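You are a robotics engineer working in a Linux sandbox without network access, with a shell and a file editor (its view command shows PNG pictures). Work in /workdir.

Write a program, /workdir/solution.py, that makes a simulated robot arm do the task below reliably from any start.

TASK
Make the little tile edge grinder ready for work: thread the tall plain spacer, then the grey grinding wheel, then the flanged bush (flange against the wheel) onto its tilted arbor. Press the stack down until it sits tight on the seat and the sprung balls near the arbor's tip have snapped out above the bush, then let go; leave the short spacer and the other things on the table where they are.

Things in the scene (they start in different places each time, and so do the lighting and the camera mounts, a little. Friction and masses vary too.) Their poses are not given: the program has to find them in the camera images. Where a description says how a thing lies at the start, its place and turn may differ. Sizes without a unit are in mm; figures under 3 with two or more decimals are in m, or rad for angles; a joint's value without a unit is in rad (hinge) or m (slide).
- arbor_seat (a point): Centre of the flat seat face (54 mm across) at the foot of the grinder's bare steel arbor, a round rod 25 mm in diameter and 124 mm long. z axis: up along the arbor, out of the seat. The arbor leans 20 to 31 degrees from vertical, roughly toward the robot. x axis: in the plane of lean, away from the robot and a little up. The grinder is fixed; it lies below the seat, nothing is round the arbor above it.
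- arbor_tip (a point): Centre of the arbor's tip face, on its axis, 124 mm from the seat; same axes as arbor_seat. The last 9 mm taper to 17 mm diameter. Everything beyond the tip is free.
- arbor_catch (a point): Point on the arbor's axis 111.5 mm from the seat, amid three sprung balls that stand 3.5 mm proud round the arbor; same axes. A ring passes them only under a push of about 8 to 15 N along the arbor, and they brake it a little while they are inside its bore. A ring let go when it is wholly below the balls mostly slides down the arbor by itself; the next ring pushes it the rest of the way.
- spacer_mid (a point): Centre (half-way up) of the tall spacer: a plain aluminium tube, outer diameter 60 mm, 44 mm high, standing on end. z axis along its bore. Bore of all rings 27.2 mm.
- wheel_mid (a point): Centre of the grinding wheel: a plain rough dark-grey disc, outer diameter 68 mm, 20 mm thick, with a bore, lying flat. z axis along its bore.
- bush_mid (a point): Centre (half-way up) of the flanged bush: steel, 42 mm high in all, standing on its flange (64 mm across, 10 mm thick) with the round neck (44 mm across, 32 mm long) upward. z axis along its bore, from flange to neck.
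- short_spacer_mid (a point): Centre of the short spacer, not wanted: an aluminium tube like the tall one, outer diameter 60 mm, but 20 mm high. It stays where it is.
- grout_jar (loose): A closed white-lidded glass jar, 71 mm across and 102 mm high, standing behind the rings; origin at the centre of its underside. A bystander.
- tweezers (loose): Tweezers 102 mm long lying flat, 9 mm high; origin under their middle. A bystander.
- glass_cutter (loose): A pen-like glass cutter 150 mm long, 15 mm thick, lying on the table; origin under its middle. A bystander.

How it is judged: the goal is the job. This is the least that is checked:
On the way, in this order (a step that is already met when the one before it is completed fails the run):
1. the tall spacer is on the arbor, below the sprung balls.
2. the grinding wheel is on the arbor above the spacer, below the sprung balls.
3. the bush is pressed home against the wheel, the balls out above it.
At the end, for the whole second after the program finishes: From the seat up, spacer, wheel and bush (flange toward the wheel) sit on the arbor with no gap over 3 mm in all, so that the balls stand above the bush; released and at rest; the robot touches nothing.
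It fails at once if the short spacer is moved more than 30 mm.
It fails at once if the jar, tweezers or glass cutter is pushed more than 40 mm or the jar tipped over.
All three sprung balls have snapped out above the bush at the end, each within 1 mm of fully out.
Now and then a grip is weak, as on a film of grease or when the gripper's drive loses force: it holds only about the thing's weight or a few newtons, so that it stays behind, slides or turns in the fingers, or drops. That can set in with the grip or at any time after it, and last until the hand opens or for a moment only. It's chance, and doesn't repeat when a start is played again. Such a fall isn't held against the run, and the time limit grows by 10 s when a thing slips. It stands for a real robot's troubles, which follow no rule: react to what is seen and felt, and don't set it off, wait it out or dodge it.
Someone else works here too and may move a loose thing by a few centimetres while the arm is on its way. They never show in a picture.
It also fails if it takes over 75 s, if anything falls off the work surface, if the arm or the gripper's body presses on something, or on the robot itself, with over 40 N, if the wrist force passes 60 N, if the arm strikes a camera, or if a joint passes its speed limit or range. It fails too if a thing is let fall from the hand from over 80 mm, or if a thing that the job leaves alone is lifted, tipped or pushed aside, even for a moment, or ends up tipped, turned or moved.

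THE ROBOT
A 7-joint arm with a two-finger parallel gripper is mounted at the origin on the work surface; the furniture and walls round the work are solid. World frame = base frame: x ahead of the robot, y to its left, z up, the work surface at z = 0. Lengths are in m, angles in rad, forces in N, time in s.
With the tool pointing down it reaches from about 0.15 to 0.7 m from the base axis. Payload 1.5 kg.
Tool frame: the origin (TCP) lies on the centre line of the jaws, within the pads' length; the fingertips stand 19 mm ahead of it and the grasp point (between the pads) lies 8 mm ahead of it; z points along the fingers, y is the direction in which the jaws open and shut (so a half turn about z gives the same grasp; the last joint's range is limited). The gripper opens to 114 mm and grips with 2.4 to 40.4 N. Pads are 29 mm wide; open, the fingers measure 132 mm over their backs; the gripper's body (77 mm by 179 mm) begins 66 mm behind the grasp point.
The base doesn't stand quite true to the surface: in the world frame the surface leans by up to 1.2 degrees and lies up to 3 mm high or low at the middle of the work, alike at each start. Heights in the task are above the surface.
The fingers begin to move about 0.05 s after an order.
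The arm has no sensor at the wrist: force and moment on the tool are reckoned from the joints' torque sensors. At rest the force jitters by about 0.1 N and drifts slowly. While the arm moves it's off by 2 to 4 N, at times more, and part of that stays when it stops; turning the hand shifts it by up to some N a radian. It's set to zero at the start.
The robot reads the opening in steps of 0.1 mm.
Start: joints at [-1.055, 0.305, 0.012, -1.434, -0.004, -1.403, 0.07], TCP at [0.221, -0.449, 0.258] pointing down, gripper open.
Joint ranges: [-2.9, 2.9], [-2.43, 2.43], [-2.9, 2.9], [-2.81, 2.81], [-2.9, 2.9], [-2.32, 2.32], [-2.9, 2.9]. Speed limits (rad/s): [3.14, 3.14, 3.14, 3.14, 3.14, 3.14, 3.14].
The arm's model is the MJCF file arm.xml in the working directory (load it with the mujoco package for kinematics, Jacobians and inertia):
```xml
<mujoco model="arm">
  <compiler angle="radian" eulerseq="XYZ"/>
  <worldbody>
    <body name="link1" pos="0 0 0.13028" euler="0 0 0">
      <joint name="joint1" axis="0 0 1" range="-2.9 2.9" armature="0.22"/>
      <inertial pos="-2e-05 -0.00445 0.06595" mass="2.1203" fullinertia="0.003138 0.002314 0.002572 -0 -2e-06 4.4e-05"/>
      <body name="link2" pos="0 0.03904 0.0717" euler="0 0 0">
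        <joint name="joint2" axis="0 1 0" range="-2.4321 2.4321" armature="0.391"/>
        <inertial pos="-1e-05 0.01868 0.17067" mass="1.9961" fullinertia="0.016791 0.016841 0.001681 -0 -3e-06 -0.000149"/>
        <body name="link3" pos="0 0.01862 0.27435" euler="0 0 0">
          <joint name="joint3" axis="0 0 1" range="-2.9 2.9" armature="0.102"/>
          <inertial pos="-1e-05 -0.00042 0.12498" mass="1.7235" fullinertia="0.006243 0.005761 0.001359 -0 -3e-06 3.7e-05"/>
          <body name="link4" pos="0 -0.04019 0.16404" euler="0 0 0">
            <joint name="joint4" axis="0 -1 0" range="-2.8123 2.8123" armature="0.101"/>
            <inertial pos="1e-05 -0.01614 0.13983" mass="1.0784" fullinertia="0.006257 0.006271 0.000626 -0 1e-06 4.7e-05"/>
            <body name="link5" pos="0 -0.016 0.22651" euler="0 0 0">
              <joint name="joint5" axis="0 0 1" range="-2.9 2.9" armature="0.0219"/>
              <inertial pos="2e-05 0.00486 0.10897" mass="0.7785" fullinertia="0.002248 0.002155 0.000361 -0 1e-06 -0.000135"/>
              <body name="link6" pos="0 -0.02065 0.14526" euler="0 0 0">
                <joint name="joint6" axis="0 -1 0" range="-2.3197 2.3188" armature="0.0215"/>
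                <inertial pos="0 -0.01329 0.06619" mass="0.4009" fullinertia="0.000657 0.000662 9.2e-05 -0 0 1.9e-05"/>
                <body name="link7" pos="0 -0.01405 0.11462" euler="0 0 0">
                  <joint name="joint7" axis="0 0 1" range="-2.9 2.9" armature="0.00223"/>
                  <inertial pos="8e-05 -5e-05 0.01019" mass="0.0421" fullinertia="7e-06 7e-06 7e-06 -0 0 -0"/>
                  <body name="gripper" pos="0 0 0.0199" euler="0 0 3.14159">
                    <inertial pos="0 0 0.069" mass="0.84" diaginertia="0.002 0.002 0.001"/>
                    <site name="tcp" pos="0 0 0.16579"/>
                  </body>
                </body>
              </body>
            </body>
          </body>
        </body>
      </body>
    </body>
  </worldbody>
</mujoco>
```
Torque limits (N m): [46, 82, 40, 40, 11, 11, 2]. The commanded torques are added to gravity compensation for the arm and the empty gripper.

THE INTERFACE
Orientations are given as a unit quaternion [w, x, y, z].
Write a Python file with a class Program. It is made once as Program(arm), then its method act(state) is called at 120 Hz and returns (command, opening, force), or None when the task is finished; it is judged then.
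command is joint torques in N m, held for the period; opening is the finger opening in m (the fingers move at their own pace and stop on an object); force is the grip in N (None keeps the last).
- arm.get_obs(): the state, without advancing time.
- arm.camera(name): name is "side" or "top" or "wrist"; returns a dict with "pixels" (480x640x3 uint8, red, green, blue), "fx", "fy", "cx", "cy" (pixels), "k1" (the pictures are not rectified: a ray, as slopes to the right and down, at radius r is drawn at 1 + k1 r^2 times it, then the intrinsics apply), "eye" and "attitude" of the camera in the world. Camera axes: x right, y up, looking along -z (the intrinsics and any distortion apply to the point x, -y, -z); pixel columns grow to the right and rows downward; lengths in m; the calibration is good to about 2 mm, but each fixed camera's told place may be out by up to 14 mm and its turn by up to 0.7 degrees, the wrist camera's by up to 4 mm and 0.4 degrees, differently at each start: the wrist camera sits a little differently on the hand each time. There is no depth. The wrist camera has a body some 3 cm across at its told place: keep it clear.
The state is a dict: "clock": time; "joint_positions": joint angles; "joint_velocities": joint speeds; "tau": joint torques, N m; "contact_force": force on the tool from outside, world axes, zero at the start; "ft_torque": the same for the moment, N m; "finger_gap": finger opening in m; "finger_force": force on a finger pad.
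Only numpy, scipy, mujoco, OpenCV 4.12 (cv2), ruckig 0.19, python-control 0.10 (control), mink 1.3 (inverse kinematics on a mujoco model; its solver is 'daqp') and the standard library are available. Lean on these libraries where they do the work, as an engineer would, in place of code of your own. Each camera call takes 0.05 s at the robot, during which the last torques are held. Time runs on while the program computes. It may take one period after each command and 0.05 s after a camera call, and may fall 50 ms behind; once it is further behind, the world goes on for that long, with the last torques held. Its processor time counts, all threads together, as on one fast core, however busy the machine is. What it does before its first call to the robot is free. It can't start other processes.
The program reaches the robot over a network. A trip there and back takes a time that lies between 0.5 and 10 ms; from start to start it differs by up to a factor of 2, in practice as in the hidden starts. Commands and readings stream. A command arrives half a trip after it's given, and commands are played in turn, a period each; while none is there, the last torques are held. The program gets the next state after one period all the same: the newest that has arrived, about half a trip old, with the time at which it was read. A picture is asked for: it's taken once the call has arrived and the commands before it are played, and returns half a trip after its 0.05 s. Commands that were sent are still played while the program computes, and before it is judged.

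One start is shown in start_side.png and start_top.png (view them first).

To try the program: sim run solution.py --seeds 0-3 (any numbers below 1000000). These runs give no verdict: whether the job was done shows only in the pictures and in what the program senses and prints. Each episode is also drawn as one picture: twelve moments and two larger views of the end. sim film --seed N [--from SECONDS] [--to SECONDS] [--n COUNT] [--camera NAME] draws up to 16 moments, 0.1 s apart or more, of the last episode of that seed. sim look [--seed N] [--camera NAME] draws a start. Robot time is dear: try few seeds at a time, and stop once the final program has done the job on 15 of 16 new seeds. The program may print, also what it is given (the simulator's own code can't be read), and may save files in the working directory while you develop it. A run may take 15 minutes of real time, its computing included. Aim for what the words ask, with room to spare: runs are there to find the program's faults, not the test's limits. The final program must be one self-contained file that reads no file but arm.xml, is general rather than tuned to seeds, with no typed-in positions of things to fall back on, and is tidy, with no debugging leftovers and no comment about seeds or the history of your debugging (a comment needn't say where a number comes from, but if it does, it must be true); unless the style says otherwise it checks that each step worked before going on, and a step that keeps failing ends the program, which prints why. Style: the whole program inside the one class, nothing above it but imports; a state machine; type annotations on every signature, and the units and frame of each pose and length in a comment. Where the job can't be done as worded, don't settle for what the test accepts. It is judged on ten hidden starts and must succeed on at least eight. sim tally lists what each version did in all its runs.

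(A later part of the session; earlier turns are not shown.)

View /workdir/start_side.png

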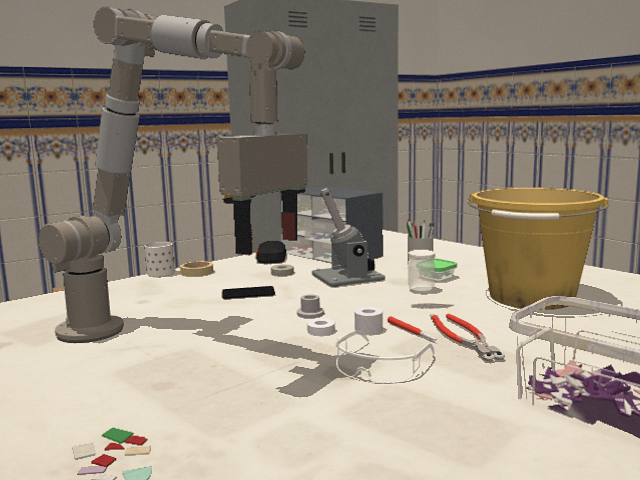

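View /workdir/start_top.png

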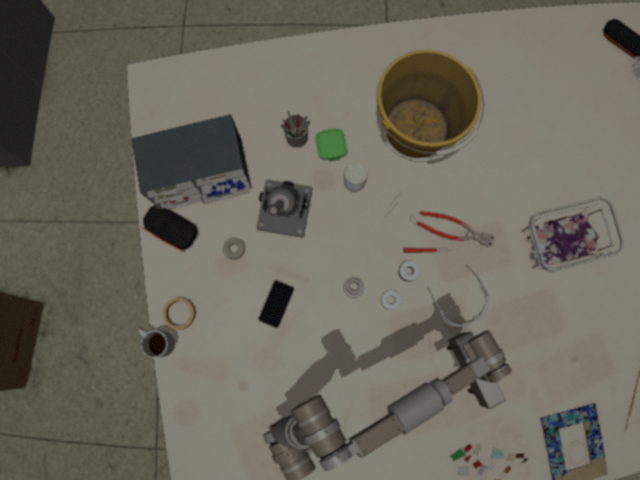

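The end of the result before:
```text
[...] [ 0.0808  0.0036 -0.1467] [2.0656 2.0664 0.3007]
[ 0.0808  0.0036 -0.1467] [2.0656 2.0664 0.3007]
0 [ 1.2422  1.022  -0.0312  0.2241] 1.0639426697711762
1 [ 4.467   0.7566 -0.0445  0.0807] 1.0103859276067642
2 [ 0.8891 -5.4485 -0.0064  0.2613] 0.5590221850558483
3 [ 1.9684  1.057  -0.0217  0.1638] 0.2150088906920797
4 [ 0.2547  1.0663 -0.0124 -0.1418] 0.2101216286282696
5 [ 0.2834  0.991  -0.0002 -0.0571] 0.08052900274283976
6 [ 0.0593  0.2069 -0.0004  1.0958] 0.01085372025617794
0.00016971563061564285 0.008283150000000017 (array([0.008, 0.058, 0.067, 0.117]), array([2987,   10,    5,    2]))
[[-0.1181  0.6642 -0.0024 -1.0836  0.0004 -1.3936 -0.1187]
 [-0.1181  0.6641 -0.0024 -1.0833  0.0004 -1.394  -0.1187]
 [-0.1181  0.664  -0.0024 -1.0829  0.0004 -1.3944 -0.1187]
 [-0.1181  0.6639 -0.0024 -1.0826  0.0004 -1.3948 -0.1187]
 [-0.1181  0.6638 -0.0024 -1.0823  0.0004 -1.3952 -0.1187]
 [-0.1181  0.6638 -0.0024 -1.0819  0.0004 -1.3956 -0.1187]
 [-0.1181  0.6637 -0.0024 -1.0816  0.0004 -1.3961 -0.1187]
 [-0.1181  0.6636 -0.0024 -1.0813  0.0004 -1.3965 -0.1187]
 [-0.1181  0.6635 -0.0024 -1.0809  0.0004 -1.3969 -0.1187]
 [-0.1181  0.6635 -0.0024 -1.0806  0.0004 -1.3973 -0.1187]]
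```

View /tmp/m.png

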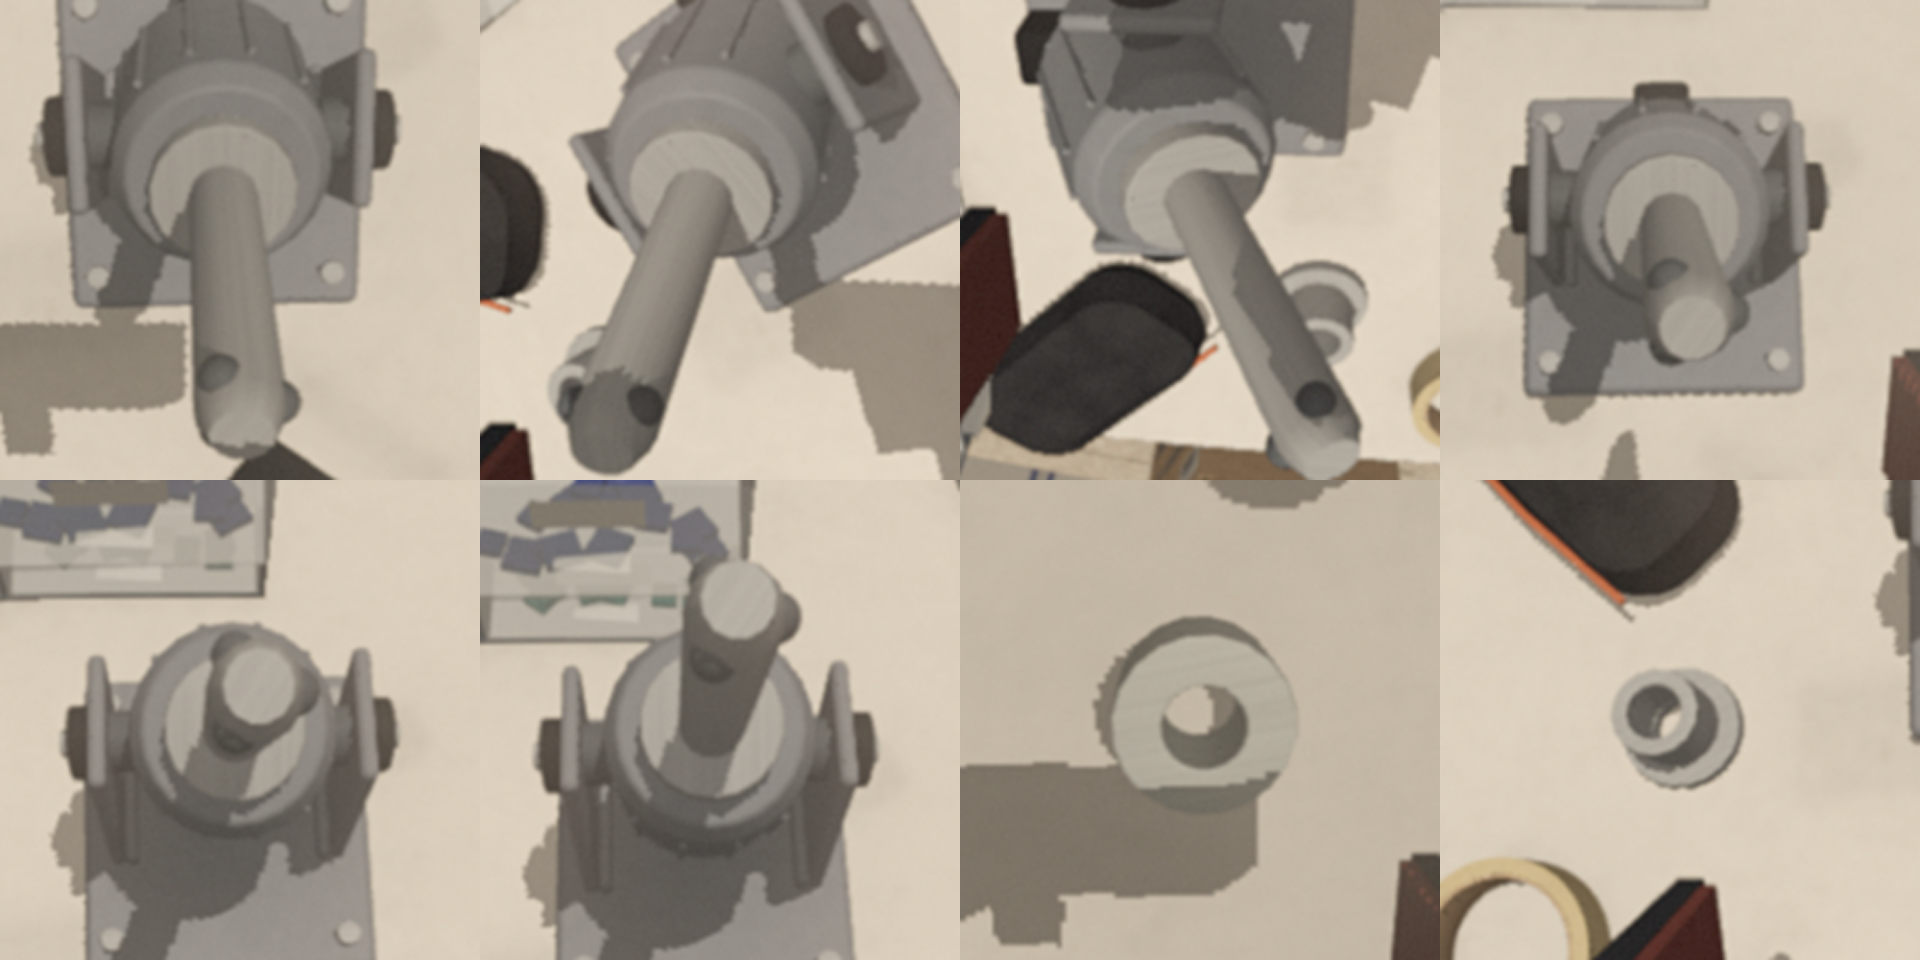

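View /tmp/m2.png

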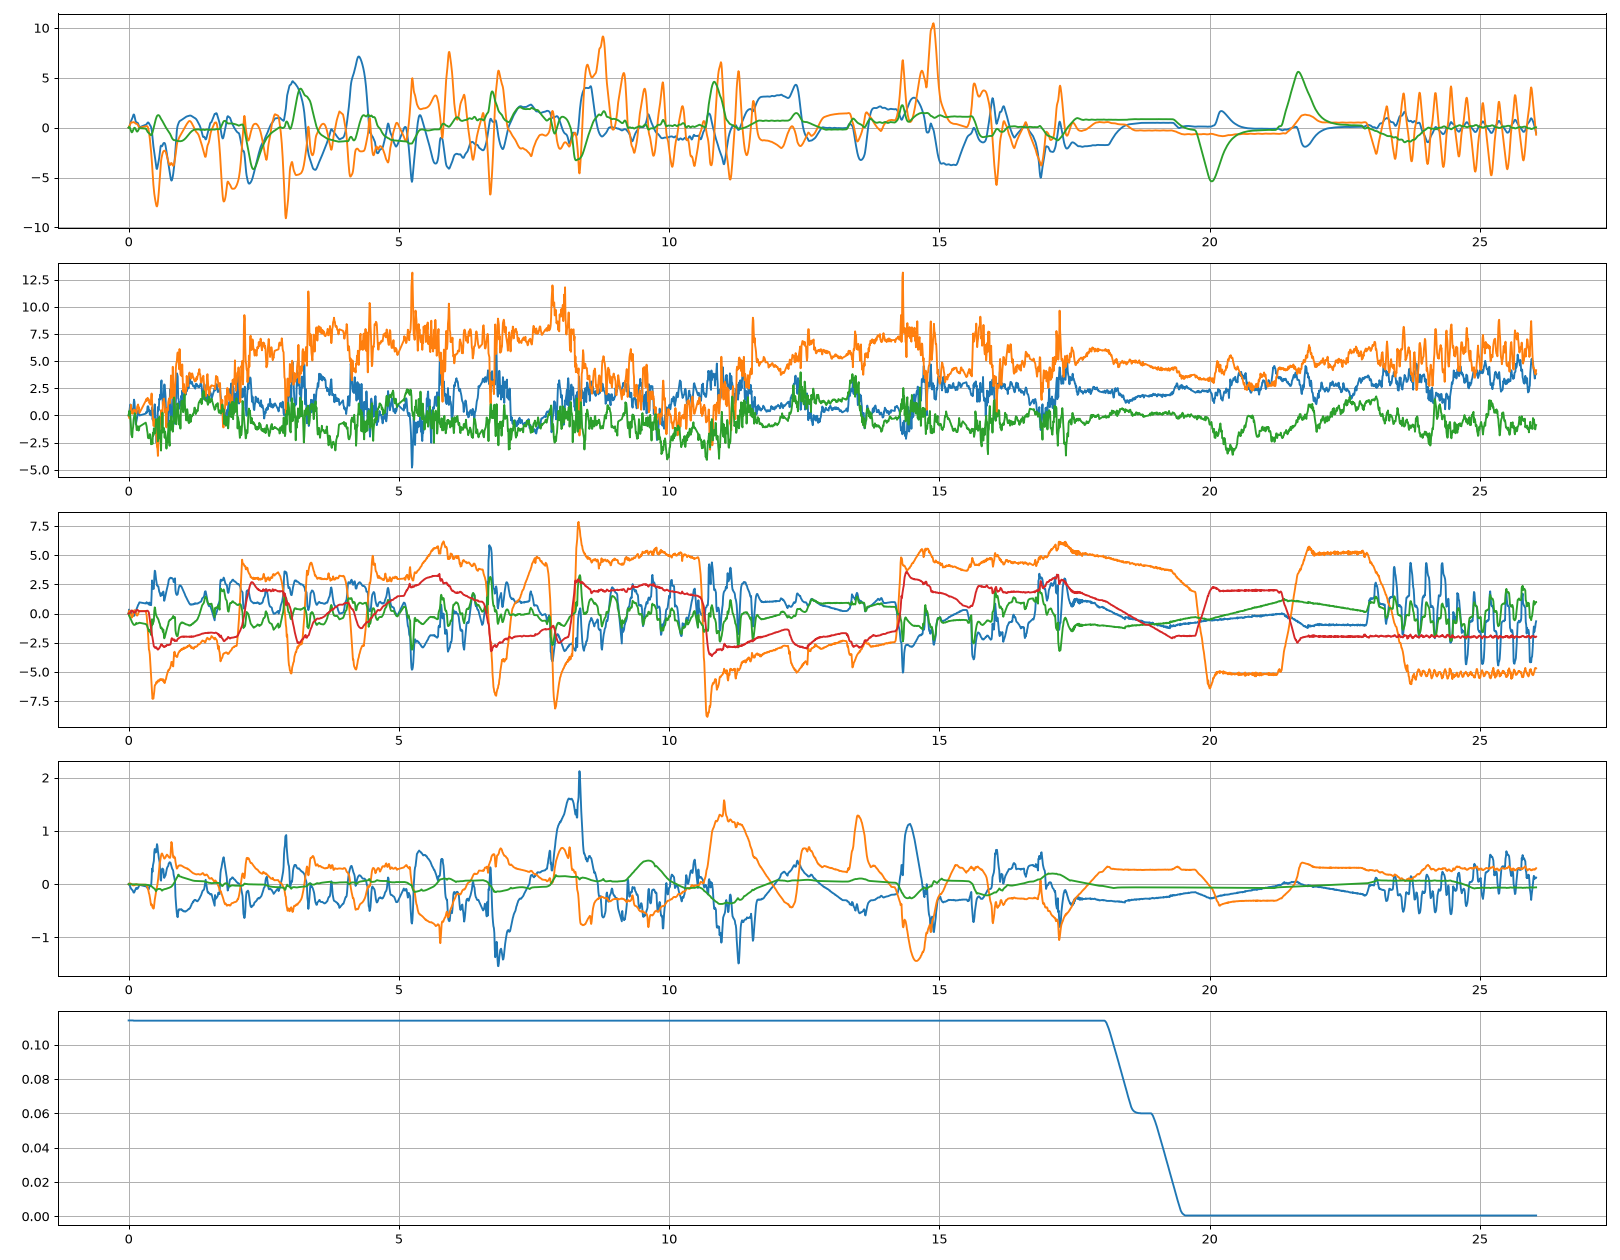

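```bash
cd /workdir; cat > dev/a2.py <<'E'
import pickle,numpy as np,mujoco
import matplotlib; matplotlib.use('Agg'); import matplotlib.pyplot as plt
np.set_printoptions(precision=3,suppress=True,linewidth=150)
l,p=pickle.load(open('data/p1_s1.pkl','rb'))
g=lambda k:np.array([x[k] for x in l]);t=g('clock');k=(t>22.8)&(t<24.6)
q=g('joint_positions');v=g('joint_velocities')
m=mujoco.MjModel.from_xml_path('arm.xml');d=mujoco.MjData(m);G=[]
for x in q:
    d.qpos[:]=x;mujoco.mj_forward(m,d);G.append(d.qfrc_bias.copy())
G=np.array(G);M=np.zeros((7,7));mujoco.mj_fullM(m,d,M);print(M)
f,a=plt.subplots(3,3,figsize=(20,12))
for i,j in enumerate((0,2,4)):
    a[0,i].plot(t[k],q[k,j],'.-',t[k],g('qr')[k,j])
    a[1,i].plot(t[k],v[k,j],'.-',t[k],np.gradient(q[:,j],t)[k],t[k],g('vr')[k,j])
    a[2,i].plot(t[k],g('cmd')[k,j],'.-',t[k],(g('tau')-G)[k,j])
[x.grid() for x in a.flat];plt.tight_layout();plt.savefig('/tmp/m2.png',dpi=90)
E
python dev/a2.py
```

View /tmp/m2.png

```text
[[ 1.247 -0.046  0.552  0.011  0.117  0.006 -0.001]
 [-0.046  1.828  0.101 -0.427  0.022  0.013  0.   ]
 [ 0.552  0.101  0.478 -0.006  0.092  0.015 -0.001]
 [ 0.011 -0.427 -0.006  0.477 -0.017  0.061 -0.   ]
 [ 0.117  0.022  0.092 -0.017  0.061 -0.002  0.   ]
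 [ 0.006  0.013  0.015  0.061 -0.002  0.061 -0.   ]
 [-0.001  0.    -0.001 -0.     0.    -0.     0.003]]
```

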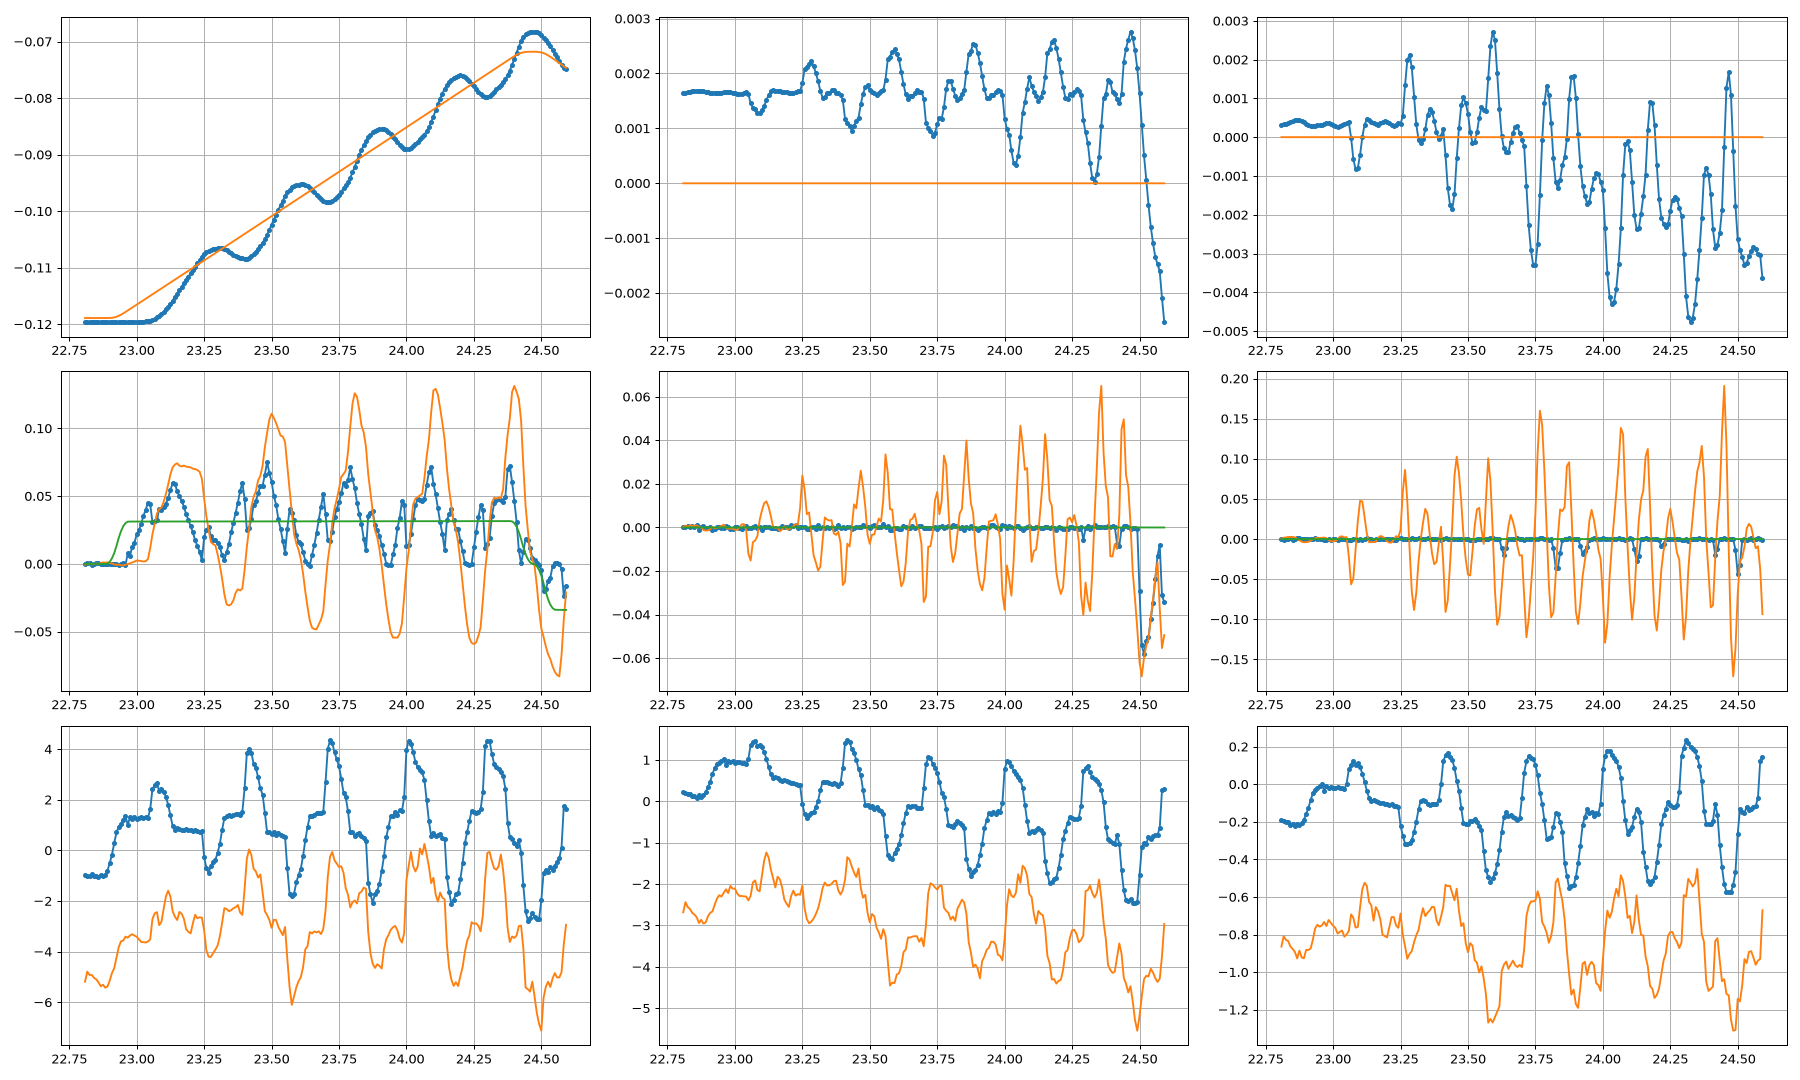

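```bash
cd /workdir; cat > dev/a3.py <<'E'
import pickle,numpy as np,mujoco
import matplotlib; matplotlib.use('Agg'); import matplotlib.pyplot as plt
from scipy.integrate import cumulative_trapezoid as ct
from scipy.signal import savgol_filter as sg
np.set_printoptions(precision=3,suppress=True,linewidth=150)
l,p=pickle.load(open('data/p1_s1.pkl','rb'))
g=lambda k:np.array([x[k] for x in l]);t=g('clock')
q=g('joint_positions');v=g('joint_velocities');cmd=g('cmd')
m=mujoco.MjModel.from_xml_path('arm.xml');arm=m.dof_armature.copy();m.dof_armature[:]=0;d=mujoco.MjData(m)
segs=np.split(np.arange(len(t)),np.where(np.diff(t)>0.02)[0]+1)
f,a=plt.subplots(3,7,figsize=(24,12));rows=[[] for _ in range(7)]
for s in segs:
    if len(s)<50:continue
    qd=sg(q[s],5,3,1,1/120,axis=0);qdd=sg(q[s],5,3,2,1/120,axis=0);T=[];G=[]
    for x,y,z in zip(q[s],qd,qdd):
        d.qpos[:]=x;d.qvel[:]=y;d.qacc[:]=z;mujoco.mj_inverse(m,d);T.append(d.qfrc_inverse.copy());d.qvel[:]=0;mujoco.mj_forward(m,d);G.append(d.qfrc_bias.copy())
    T=np.array(T);G=np.array(G);de=ct(v[s],dx=1/120,axis=0,initial=0)-(q[s]-q[s[0]])
    fr=np.roll(cmd[s],1,0)+G-T-arm*sg(v[s],5,2,1,1/120,axis=0)
    for j in range(7):
        if s is segs[-1]: a[0,j].plot(de[:,j]*1e3,T[:,j],'.-',lw=.3,ms=2)
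        a[1,j].plot(t[s],de[:,j]*1e3)
        a[2,j].plot(v[s,j][3:-3],fr[3:-3,j],'.',ms=2)
        k=abs(v[s,j])>0.008;k[:3]=0;k[-3:]=0
        rows[j].append(np.c_[np.sign(v[s,j]),np.sign(v[s,j])*abs(T[:,j]),v[s,j],G[:,j],fr[:,j]][k])
for j in range(7):
    A=np.vstack(rows[j]);x=np.linalg.lstsq(A[:,:-1],A[:,-1])[0];print(j,x,np.std(A[:,:-1]@x-A[:,-1]))
print('q noise',np.std(np.diff(q[2080:2150],2,axis=0),0)/6**.5*1e6)
[x.grid() for x in a.flat];plt.tight_layout();plt.savefig('/tmp/m2.png',dpi=80)
E
python dev/a3.py
```

View /tmp/m2.png

```text
0 [0.973 0.112 1.285 0.   ] 0.3436379908901488
1 [2.268 0.125 1.517 0.001] 0.17132950005681086
2 [ 0.863  0.155  0.926 -0.009] 0.16999839560491192
3 [ 1.088  0.099  1.036 -0.001] 0.09278192366860079
4 [ 0.278  0.075  0.936 -0.021] 0.056838248511999034
5 [ 0.267  0.102  0.933 -0.021] 0.026511747492760578
6 [   0.059    0.176    0.206 -208.67 ] 0.00662416072498579
q noise [ 3.639  4.585  5.766  3.8    7.42   4.115 10.388]
```

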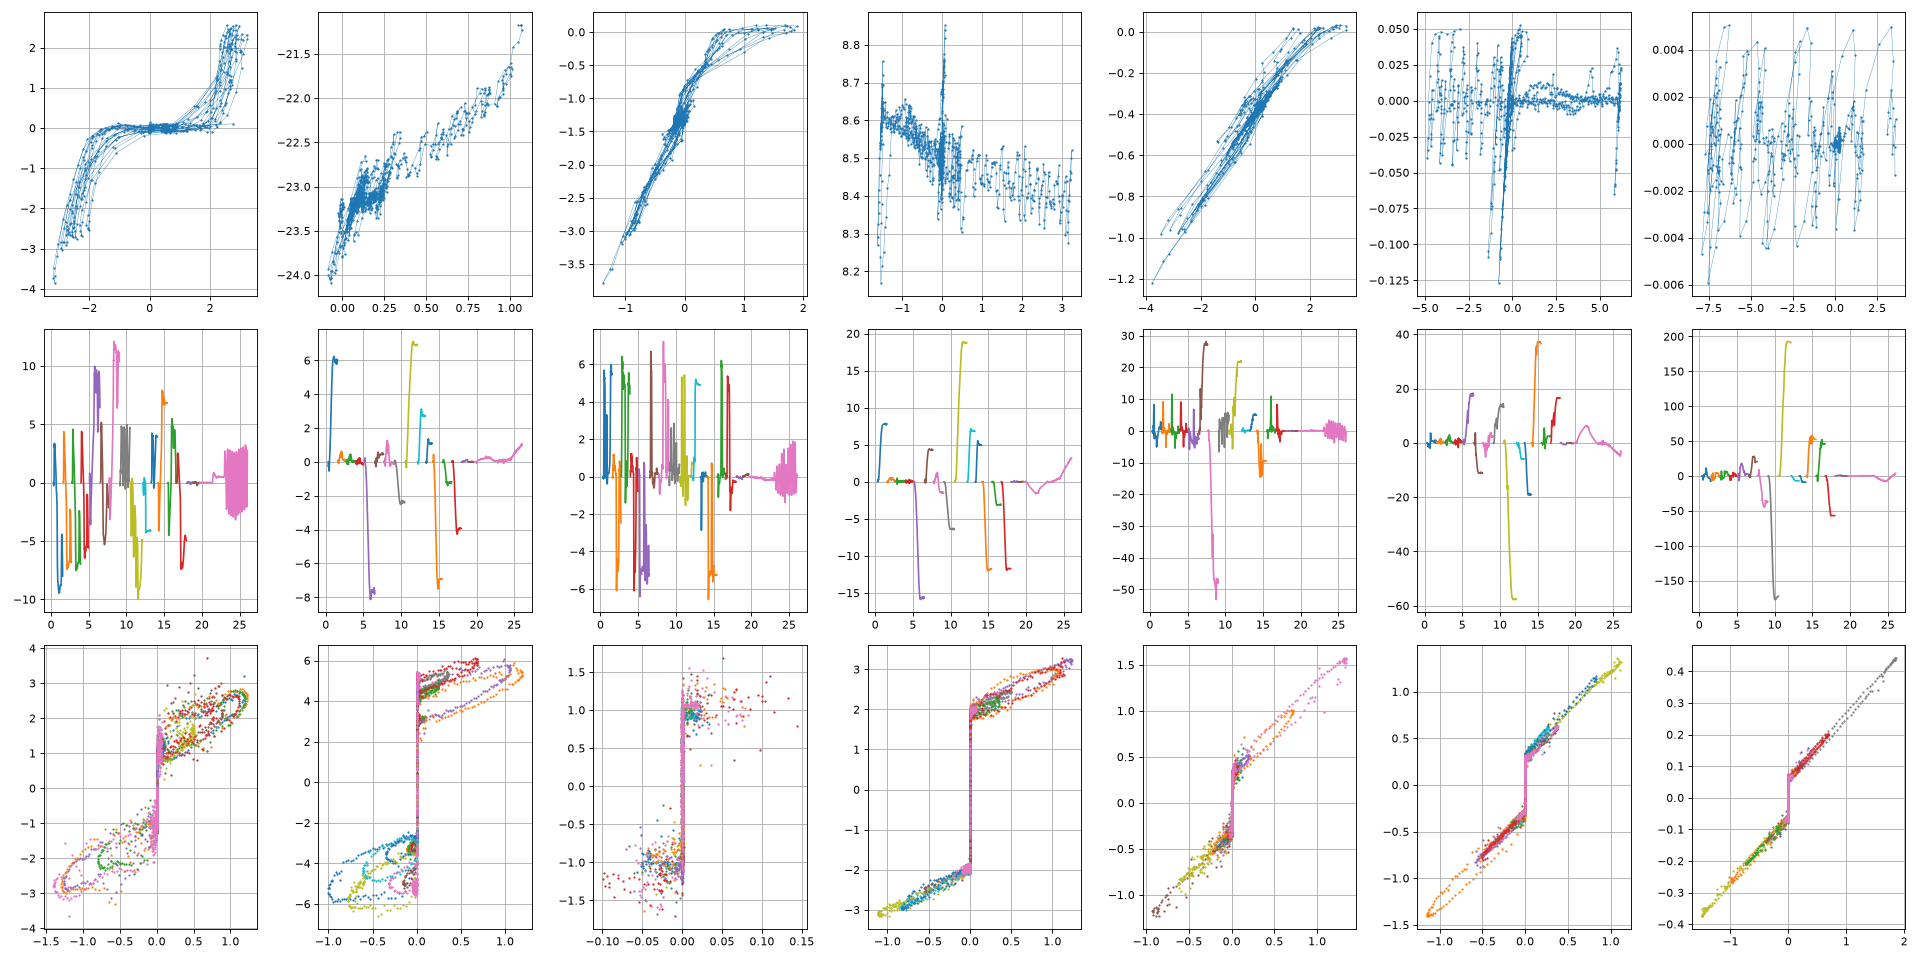

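```bash
cd /workdir; for g in osmesa egl; do MUJOCO_GL=$g timeout 60 python -c "
import mujoco,time
m=mujoco.MjModel.from_xml_string('<mujoco><worldbody><light/><geom size=\"1\"/></worldbody></mujoco>');d=mujoco.MjData(m);r=mujoco.Renderer(m,480,640);mujoco.mj_forward(m,d);r.update_scene(d);t=time.time();print(r.render().mean(),time.time()-t)" 2>&1 | tail -1; done; pip list 2>/dev/null | head -50; which gcc
```

View /workdir/pics/film_3_1.png

```text
AttributeError: 'NoneType' object has no attribute 'glGetError'
AttributeError: 'NoneType' object has no attribute 'eglQueryString'
which: no gcc in (/usr/local/sbin:/usr/local/bin:/usr/sbin:/usr/bin:/sbin:/bin)
```

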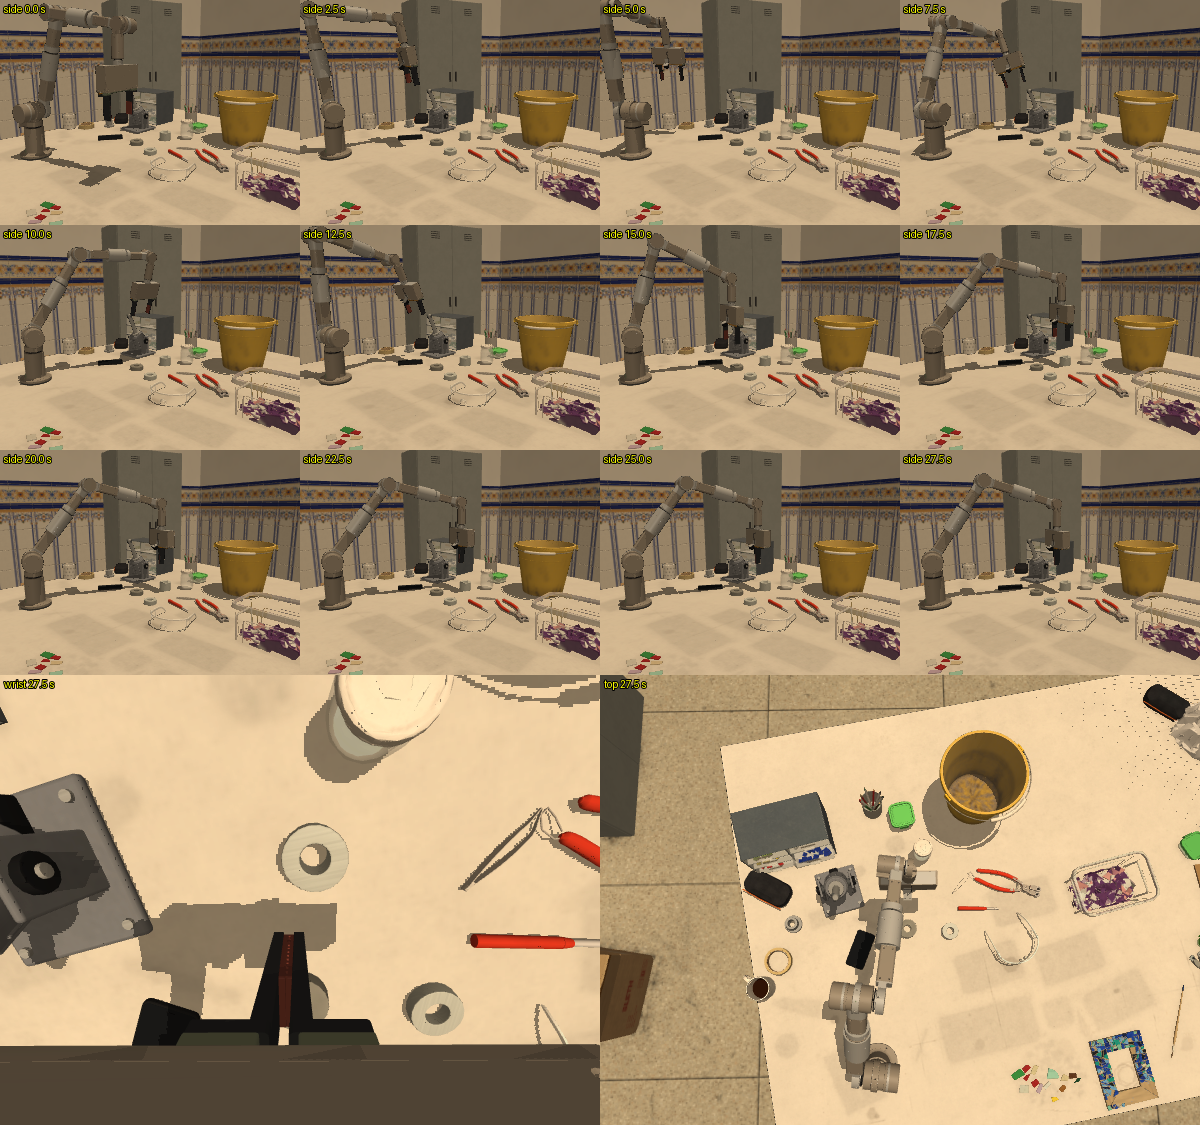

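```bash
cd /workdir; cat > dev/plant.py <<'E'
import mujoco,numpy as np
class Plant:
    def __init__(s,delay=0.008,fs=1.0,seed=0):
        s.m=m=mujoco.MjModel.from_xml_path('arm.xml');s.J=m.dof_armature.copy();m.dof_armature[:]=0;m.opt.timestep=s.h=1/1200
        s.d=mujoco.MjData(m);s.g=mujoco.MjData(m);s.d.qpos[:]=[-1.055,0.305,0.012,-1.434,-0.004,-1.403,0.07]
        s.k=np.array([3000,4000,1800,1800,230,230,60.]);s.b=np.array([2,2,2,2,2,2,2.])*1e-3;s.c=s.k*0.003
        s.fc=np.array([.97,2.27,.86,1.09,.28,.27,.06])*fs;s.fv=np.array([1.28,1.5,.93,1.04,.93,.93,.2])*fs;s.fl=.11*fs
        G=s.G();s.th=s.d.qpos+G/s.k+np.sign(G)*s.b;s.w=np.zeros(7);s.n=round(delay*1200);s.Q=[np.zeros(7)]*s.n;s.r=np.random.default_rng(seed);s.u=np.zeros(7)
    def G(s):
        s.g.qpos[:]=s.d.qpos;mujoco.mj_forward(s.m,s.g);return s.g.qfrc_bias.copy()
    def obs(s): return dict(clock=s.d.time,joint_positions=s.d.qpos+s.r.normal(0,4e-6,7),joint_velocities=s.w*[1.005,1.015,1.02,1.027,1.08,1.06,1.14]+s.r.normal(0,8e-4,7),finger_gap=0.114,contact_force=np.zeros(3))
    def step(s,u):
        G=s.G()
        for _ in range(10):
            s.Q.append(u);s.u+=(s.Q.pop(0)-s.u)*.3
            x=s.th-s.d.qpos;z=x-np.clip(x,-s.b,s.b);T=s.k*z+(s.w-s.d.qvel)*s.c*np.where(z!=0,1,.08)
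            w=s.w+s.h*(s.u+G-T-s.fv*s.w)/s.J;f=s.h*(s.fc+s.fl*abs(T))/s.J
            s.w=np.sign(w)*np.maximum(abs(w)-f,0);s.th+=s.h*s.w
            s.d.qfrc_applied[:]=T;mujoco.mj_step(s.m,s.d)
E
cat > dev/tune.py <<'E'
import sys,pickle,mujoco,numpy as np
sys.path.insert(0,'dev');from plant import Plant
from multiprocessing import Pool
np.set_printoptions(precision=2,suppress=True,linewidth=150)
l,_=pickle.load(open('data/p1_s1.pkl','rb'));QR=np.array([x['qr'] for x in l]);VR=np.array([x['vr'] for x in l]);DT=1/120
QR=QR[1200:];VR=VR[1200:];i0=np.argmin(abs(VR[:200]).sum(1));QR=QR[i0:];VR=VR[i0:]
def run(a):
    P,delay,fs=a
    p=Plant(delay,fs);p.d.qpos[:]=QR[0];G=p.G();p.th=p.d.qpos+G/p.k+np.sign(G)*p.b
    m=mujoco.MjModel.from_xml_path('arm.xml');d=mujoco.MjData(m);M=np.zeros((7,7));I=np.zeros(7);qp=QR[0];de=np.zeros(7);E=[];J=np.zeros((3,7));vp=np.zeros(7);U=[]
    fc=np.array([.97,2.27,.86,1.09,.28,.27,.06]);fv=np.array([1.28,1.5,.93,1.04,.93,.93,.2])
    for i in range(len(QR)-2):
        o=p.obs();q=o['joint_positions'];v=o['joint_velocities'];vl=(q-qp)/DT;qp=q
        d.qpos[:]=q;d.qvel[:]=0;mujoco.mj_forward(m,d);G=d.qfrc_bias.copy();d.qvel[:]=VR[i];mujoco.mj_forward(m,d);mujoco.mj_fullM(m,d,M);mujoco.mj_jacSite(m,d,J,None,0)
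        e=QR[i]-q;vr=VR[i];vn=VR[i+1];acc=(VR[i+2]-VR[i+1])/DT
        if P.get('old'):
            K=M*500+np.diag([0,0,0,0,5,5,4.]);D=M*34+np.diag([0,0,0,0,0.1,0.1,0.04]);I+=K@e*DT*4;u=M@acc+d.qfrc_bias-G+K@e+D@(vr-v)+I
        else:
            K=np.array(P['K']);Dm=np.array(P['Dm']);Dl=np.array(P['Dl']);F=fc+.11*abs(G)
            I=np.clip(I+K*(e-np.clip(e,-P['db'],P['db']))*DT*P['ki'],-F*1.5,F*1.5)
            u=M@acc+d.qfrc_bias-G+K*e+Dm*((vr+vn)/2-v)+Dl*(vr-vl)+I+fv*vn+P['ff']*F*np.tanh((vn+P['ke']*e)/P['v0'])
        p.step(u);E.append(J@e*1e3);U.append(u)
    return np.array(E),np.array(U)
if __name__=='__main__':
    b=dict(K=[600,1200,400,450,50,50,8],Dm=[14,30,7,8,1.0,1.0,.05],Dl=[22,30,8,10,.5,.5,0],ki=3,db=2e-4,ff=.8,ke=3,v0=.006)
    Ps=[dict(old=1),b,dict(b,Dl=[10,15,4,5,.2,.2,0]),dict(b,Dm=[22,42,10,12,1.5,1.5,.05]),dict(b,Dm=[22,42,10,12,1.5,1.5,.05],Dl=[10,15,4,5,.2,.2,0]),dict(b,ke=0),dict(b,K=[350,1200,300,450,40,40,8]),dict(b,K=[350,1200,300,450,40,40,8],ke=0)]
    R=Pool(4).map(run,[(P,dl,fs) for P in Ps for dl,fs in((.003,1.2),(.012,.8))])
    import matplotlib; matplotlib.use('Agg'); import matplotlib.pyplot as plt
    f,a=plt.subplots(len(Ps),2,figsize=(22,16))
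    for x,(r,u) in zip(a.flat,R): x.plot(r);x.set_ylim(-5,5);x.grid();print(r.std(0),np.diff(u,2,axis=0).std(0))
    plt.tight_layout();plt.savefig('/tmp/m2.png',dpi=80)
E
time python dev/tune.py
```

View /tmp/m2.png

```text
[124053.08 164780.11 107329.26] [4.07e+109 5.31e+111 4.36e+110 2.45e+111 1.13e+110 5.83e+110 8.56e+107]
[137366.63 165141.34 125718.93] [inf inf inf inf inf inf inf]
[0.66 0.92 0.6 ] [0.95 0.31 0.4  0.14 0.05 0.02 0.  ]
[1228071.87 1234105.45  849981.39] [12375237.31  3454454.55 11312052.99   250628.33   645025.57   103762.04     8839.5 ]
[0.75 1.37 0.61] [0.25 0.16 0.15 0.09 0.04 0.02 0.  ]
[1055415.85  983305.58  728920.8 ] [6311255.44 1991434.1  6470624.24  117881.17  349566.74   56145.19    7306.71]
[16.97 26.16 15.48] [648.23 387.38 563.17 163.93  65.94  18.67   1.19]
[259643.32 215169.6  107178.44] [4.53e+43 1.00e+67 2.02e+24 1.30e+50 2.37e+05 2.34e+05 8.69e+03]
[0.73 1.3  0.62] [0.3  0.18 0.13 0.09 0.04 0.02 0.  ]
[222906.58 227714.23 164138.27] [1.99e+41 4.84e+62 9.28e+22 1.23e+47 1.65e+05 2.49e+05 9.63e+03]
[0.69 1.07 0.62] [0.7  0.25 0.26 0.12 0.03 0.02 0.  ]
[1365458.02 1365246.11 1008240.99] [29063337.96  8105762.21 26224009.81   464651.82  1434150.68   230059.48    13879.44]
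[0.74 0.97 0.59] [0.42 0.21 0.23 0.11 0.04 0.02 0.  ]
[1024550.43 1025034.78  686520.83] [13890770.33  4054363.51 12747210.46   240507.3    717654.57   115341.78     9738.1 ]
[0.77 1.23 0.62] [0.48 0.21 0.21 0.1  0.03 0.01 0.  ]
[479929.02 454747.74 322430.51] [7078419.45 2060844.7  6456354.41  125563.94  361077.51   71819.91    4966.61]
WARNING: Nan, Inf or huge value in QACC at DOF 0. The simulation is unstable. Time = 0.5908.

WARNING: Nan, Inf or huge value in QACC at DOF 5. The simulation is unstable. Time = 0.8350.

WARNING: Nan, Inf or huge value in QACC at DOF 3. The simulation is unstable. Time = 5.5583.

WARNING: Nan, Inf or huge value in QACC at DOF 0. The simulation is unstable. Time = 0.5442.

WARNING: Nan, Inf or huge value in QACC at DOF 0. The simulation is unstable. Time = 3.5050.

WARNING: Nan, Inf or huge value in QACC at DOF 2. The simulation is unstable. Time = 1.2917.

WARNING: Nan, Inf or huge value in QACC at DOF 0. The simulation is unstable. Time = 0.9000.

WARNING: Nan, Inf or huge value in QACC at DOF 2. The simulation is unstable. Time = 0.8792.

WARNING: Nan, Inf or huge value in QACC at DOF 5. The simulation is unstable. Time = 1.0917.

numpy/_core/_methods.py:193: RuntimeWarning: overflow encountered in multiply
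  x = um.multiply(x, x, out=x)

real	0m5.069s
user	0m10.901s
sys	0m0.225s
```

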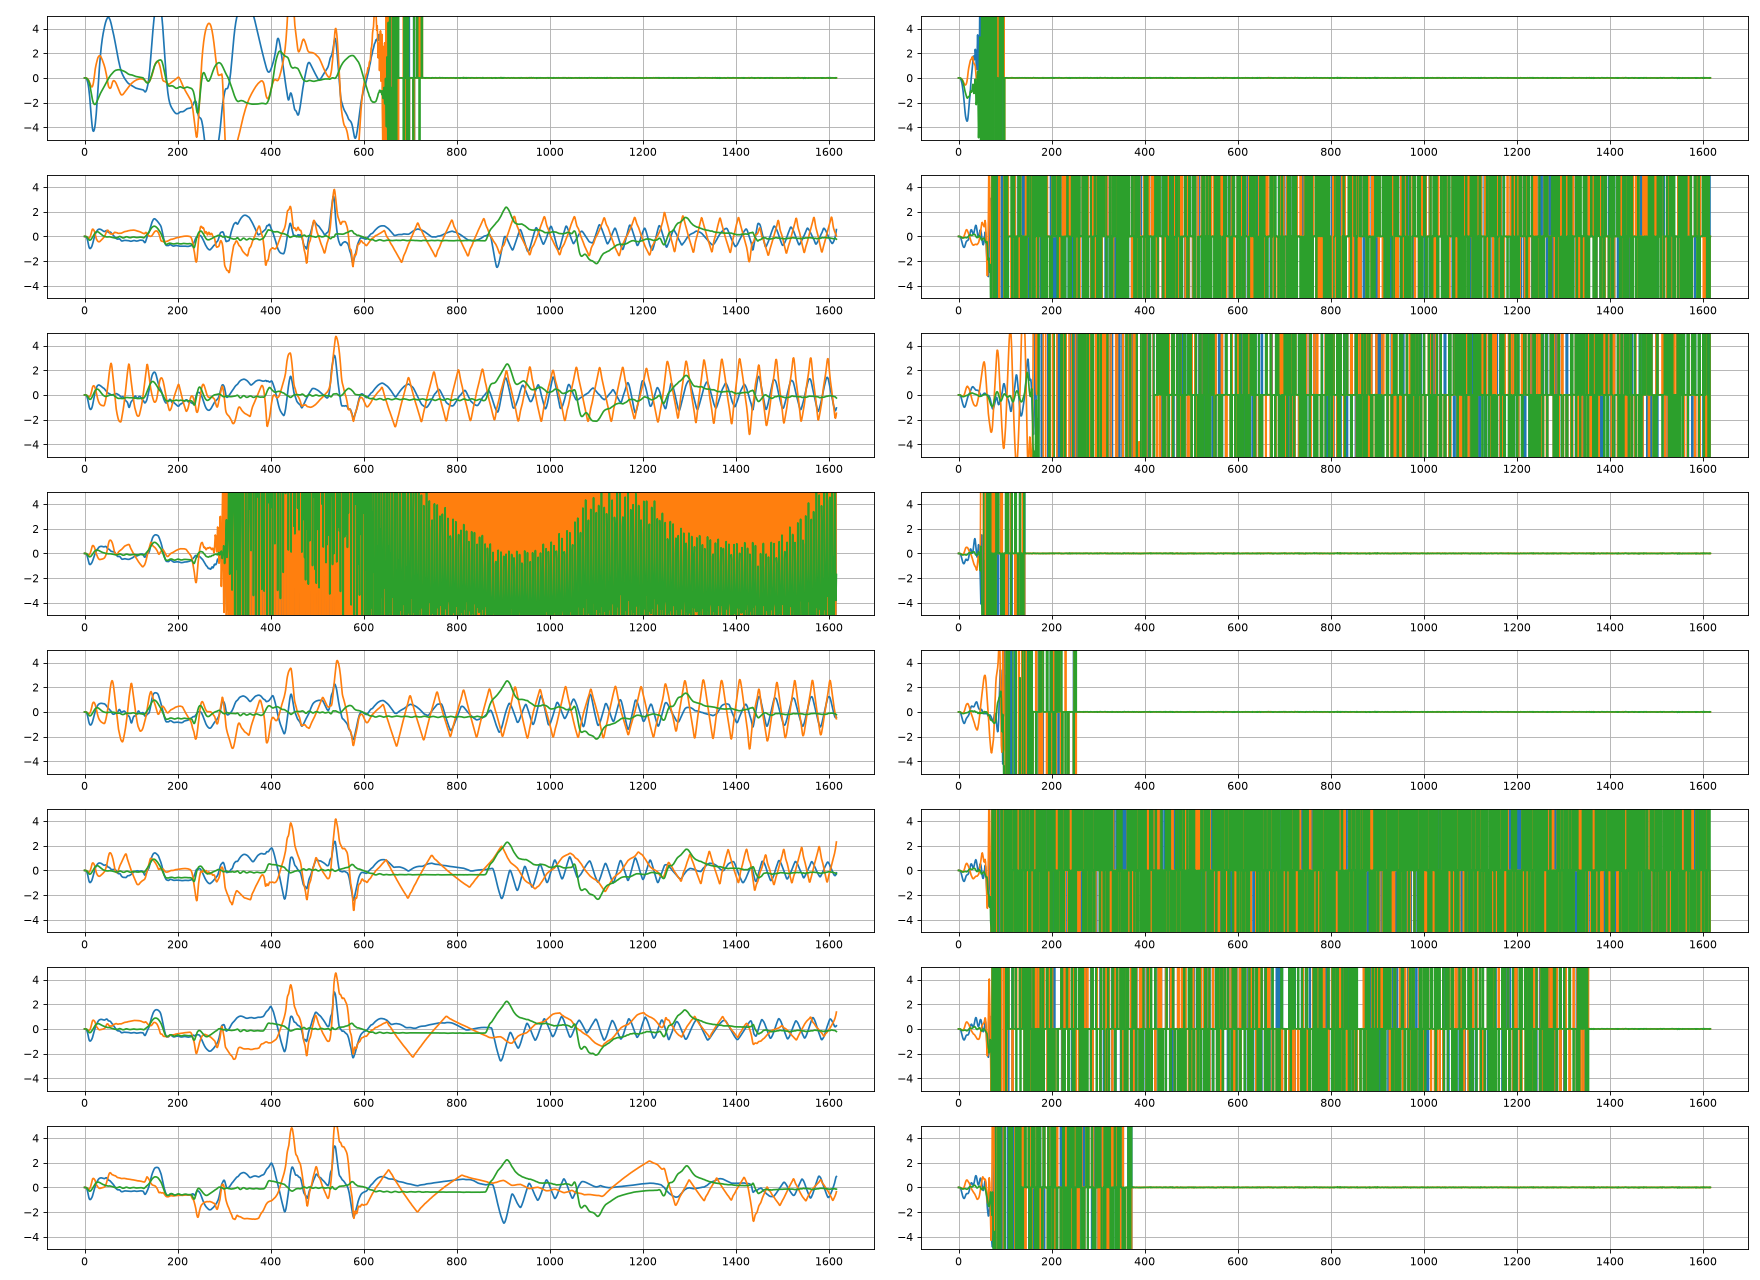

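```bash
cd /workdir; rm -f MUJOCO_LOG.TXT; cat > dev/a4.py <<'E'
import pickle,numpy as np,mujoco,sys
np.set_printoptions(precision=3,suppress=True,linewidth=150)
l,p=pickle.load(open('data/p1_s1.pkl','rb'))
g=lambda k:np.array([x[k] for x in l]);t=g('clock');h=1/120
q=g('joint_positions');v=g('joint_velocities');u=g('cmd')
m=mujoco.MjModel.from_xml_path('arm.xml');arm=m.dof_armature.copy();m.dof_armature[:]=0;m.opt.gravity[:]=0;d=mujoco.MjData(m)
qd=np.gradient(q,h,axis=0);qdd=(np.roll(q,-1,0)-2*q+np.roll(q,1,0))/h/h;T=[]
for x,y,z in zip(q,qd,qdd):
    d.qpos[:]=x;d.qvel[:]=y;d.qacc[:]=z;mujoco.mj_inverse(m,d);T.append(d.qfrc_inverse.copy())
T=np.array(T);n=lambda a,k:np.roll(a,-k,0)
ok=abs(n(t,3)-n(t,-4)-7*h)<.002
for j in (0,1,3,4):
    k=ok&(abs(v[:,j])>.006)&(v[:,j]*n(v,1)[:,j]>4e-5)
    A=np.c_[u[:,j],n(u,-1)[:,j],n(u,-2)[:,j],n(u,-3)[:,j],n(T,1)[:,j],T[:,j],n(T,-1)[:,j],np.sign(v[:,j]),v[:,j]][k];y=((n(v,1)-v)[:,j]*arm[j]/h)[k]
    x=np.linalg.lstsq(A,y)[0];print(j,x,np.std(A@x-y),y.std())
i=np.searchsorted(t,23.9)
for k in range(i,i+40):print(np.array([u[k,0],v[k,0]*100,qd[k,0]*100,T[k,0]]))
print([ (round(c['t'],3)) for c in p], t[:30])
E
python dev/a4.py
```

```text
0 [ 0.462  0.147  0.081 -0.039 -0.277 -0.386  0.004 -0.706 -0.829] 0.09552186539515418 0.5413289021642429
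1 [ 0.179 -0.169  0.111 -0.064  0.015  0.129  0.215 -0.263  0.017] 0.18276949368229323 0.6113289735336661
3 [ 0.527  0.072  0.063 -0.044 -0.29  -0.229 -0.025 -1.209 -0.619] 0.04553727145000332 0.2024426589364463
4 [ 0.45   0.034 -0.013 -0.014 -0.362 -0.166  0.064 -0.14  -0.432] 0.01448479550933044 0.06346039669733326
[-1.311  2.074  1.074 -2.813]
[-0.817  1.373 -0.13  -1.815]
[-0.236  0.762 -1.569 -1.711]
[ 0.513  0.001 -2.961 -0.286]
[ 0.934 -0.081 -4.11  -0.404]
[ 1.342 -0.109 -5.068 -0.003]
[ 1.362  0.708 -5.424  0.011]
[ 1.523  1.361 -5.449  0.388]
[ 1.408  2.669 -5.454 -0.419]
[ 1.589  3.392 -5.126  0.126]
[ 1.54   4.613 -4.385  0.379]
[ 2.121  4.377 -2.43   1.23 ]
[ 3.962  1.351 -0.327  2.084]
[4.331 1.386 0.958 2.401]
[4.218 2.193 2.805 2.5  ]
[3.87  3.332 4.368 2.503]
[3.496 4.322 4.822 2.101]
[3.274 4.765 4.93  2.343]
[3.187 4.741 5.037 1.834]
[3.087 4.638 5.18  1.941]
[2.776 4.815 6.338 1.436]
[1.969 5.837 7.906 0.958]
[1.153 6.775 9.205 0.338]
[ 0.552  7.142 11.201 -0.061]
[ 0.674  5.924 12.748  0.15 ]
[ 0.564  5.141 12.941 -0.11 ]
[ 0.595  4.089 12.513 -0.139]
[ 0.628  3.068 11.433 -0.074]
[ 0.497  2.224 10.398  0.114]
[ 0.455  1.     9.173 -0.958]
[-1.052  3.222  7.015 -1.814]
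[-1.658  3.668  5.495 -2.61 ]
[-2.121  4.039  4.267 -2.952]
[-1.944  3.21   3.037 -2.901]
[-1.737  2.6    2.507 -3.171]
[-1.667  2.572  1.581 -2.985]
[-1.135  1.692  0.139 -2.265]
[-0.503  0.915 -1.497 -1.782]
[ 0.283  0.056 -3.091 -0.825]
[ 0.729 -0.04  -4.46  -0.224]
[0.2, 0.2, 1.533, 2.708, 3.9, 4.975, 4.975, 6.483, 7.65, 9.058, 10.475, 12.133, 13.208, 14.117, 15.433, 16.675, 17.958, 18.808, 19.667] [0.    0.008 0.017 0.025 0.033 0.042 0.05  0.058 0.067 0.075 0.083 0.092 0.1   0.108 0.117 0.125 0.133 0.142 0.15  0.158 0.167 0.175 0.183 0.192
 0.2   0.317 0.325 0.333 0.342 0.35 ]
```

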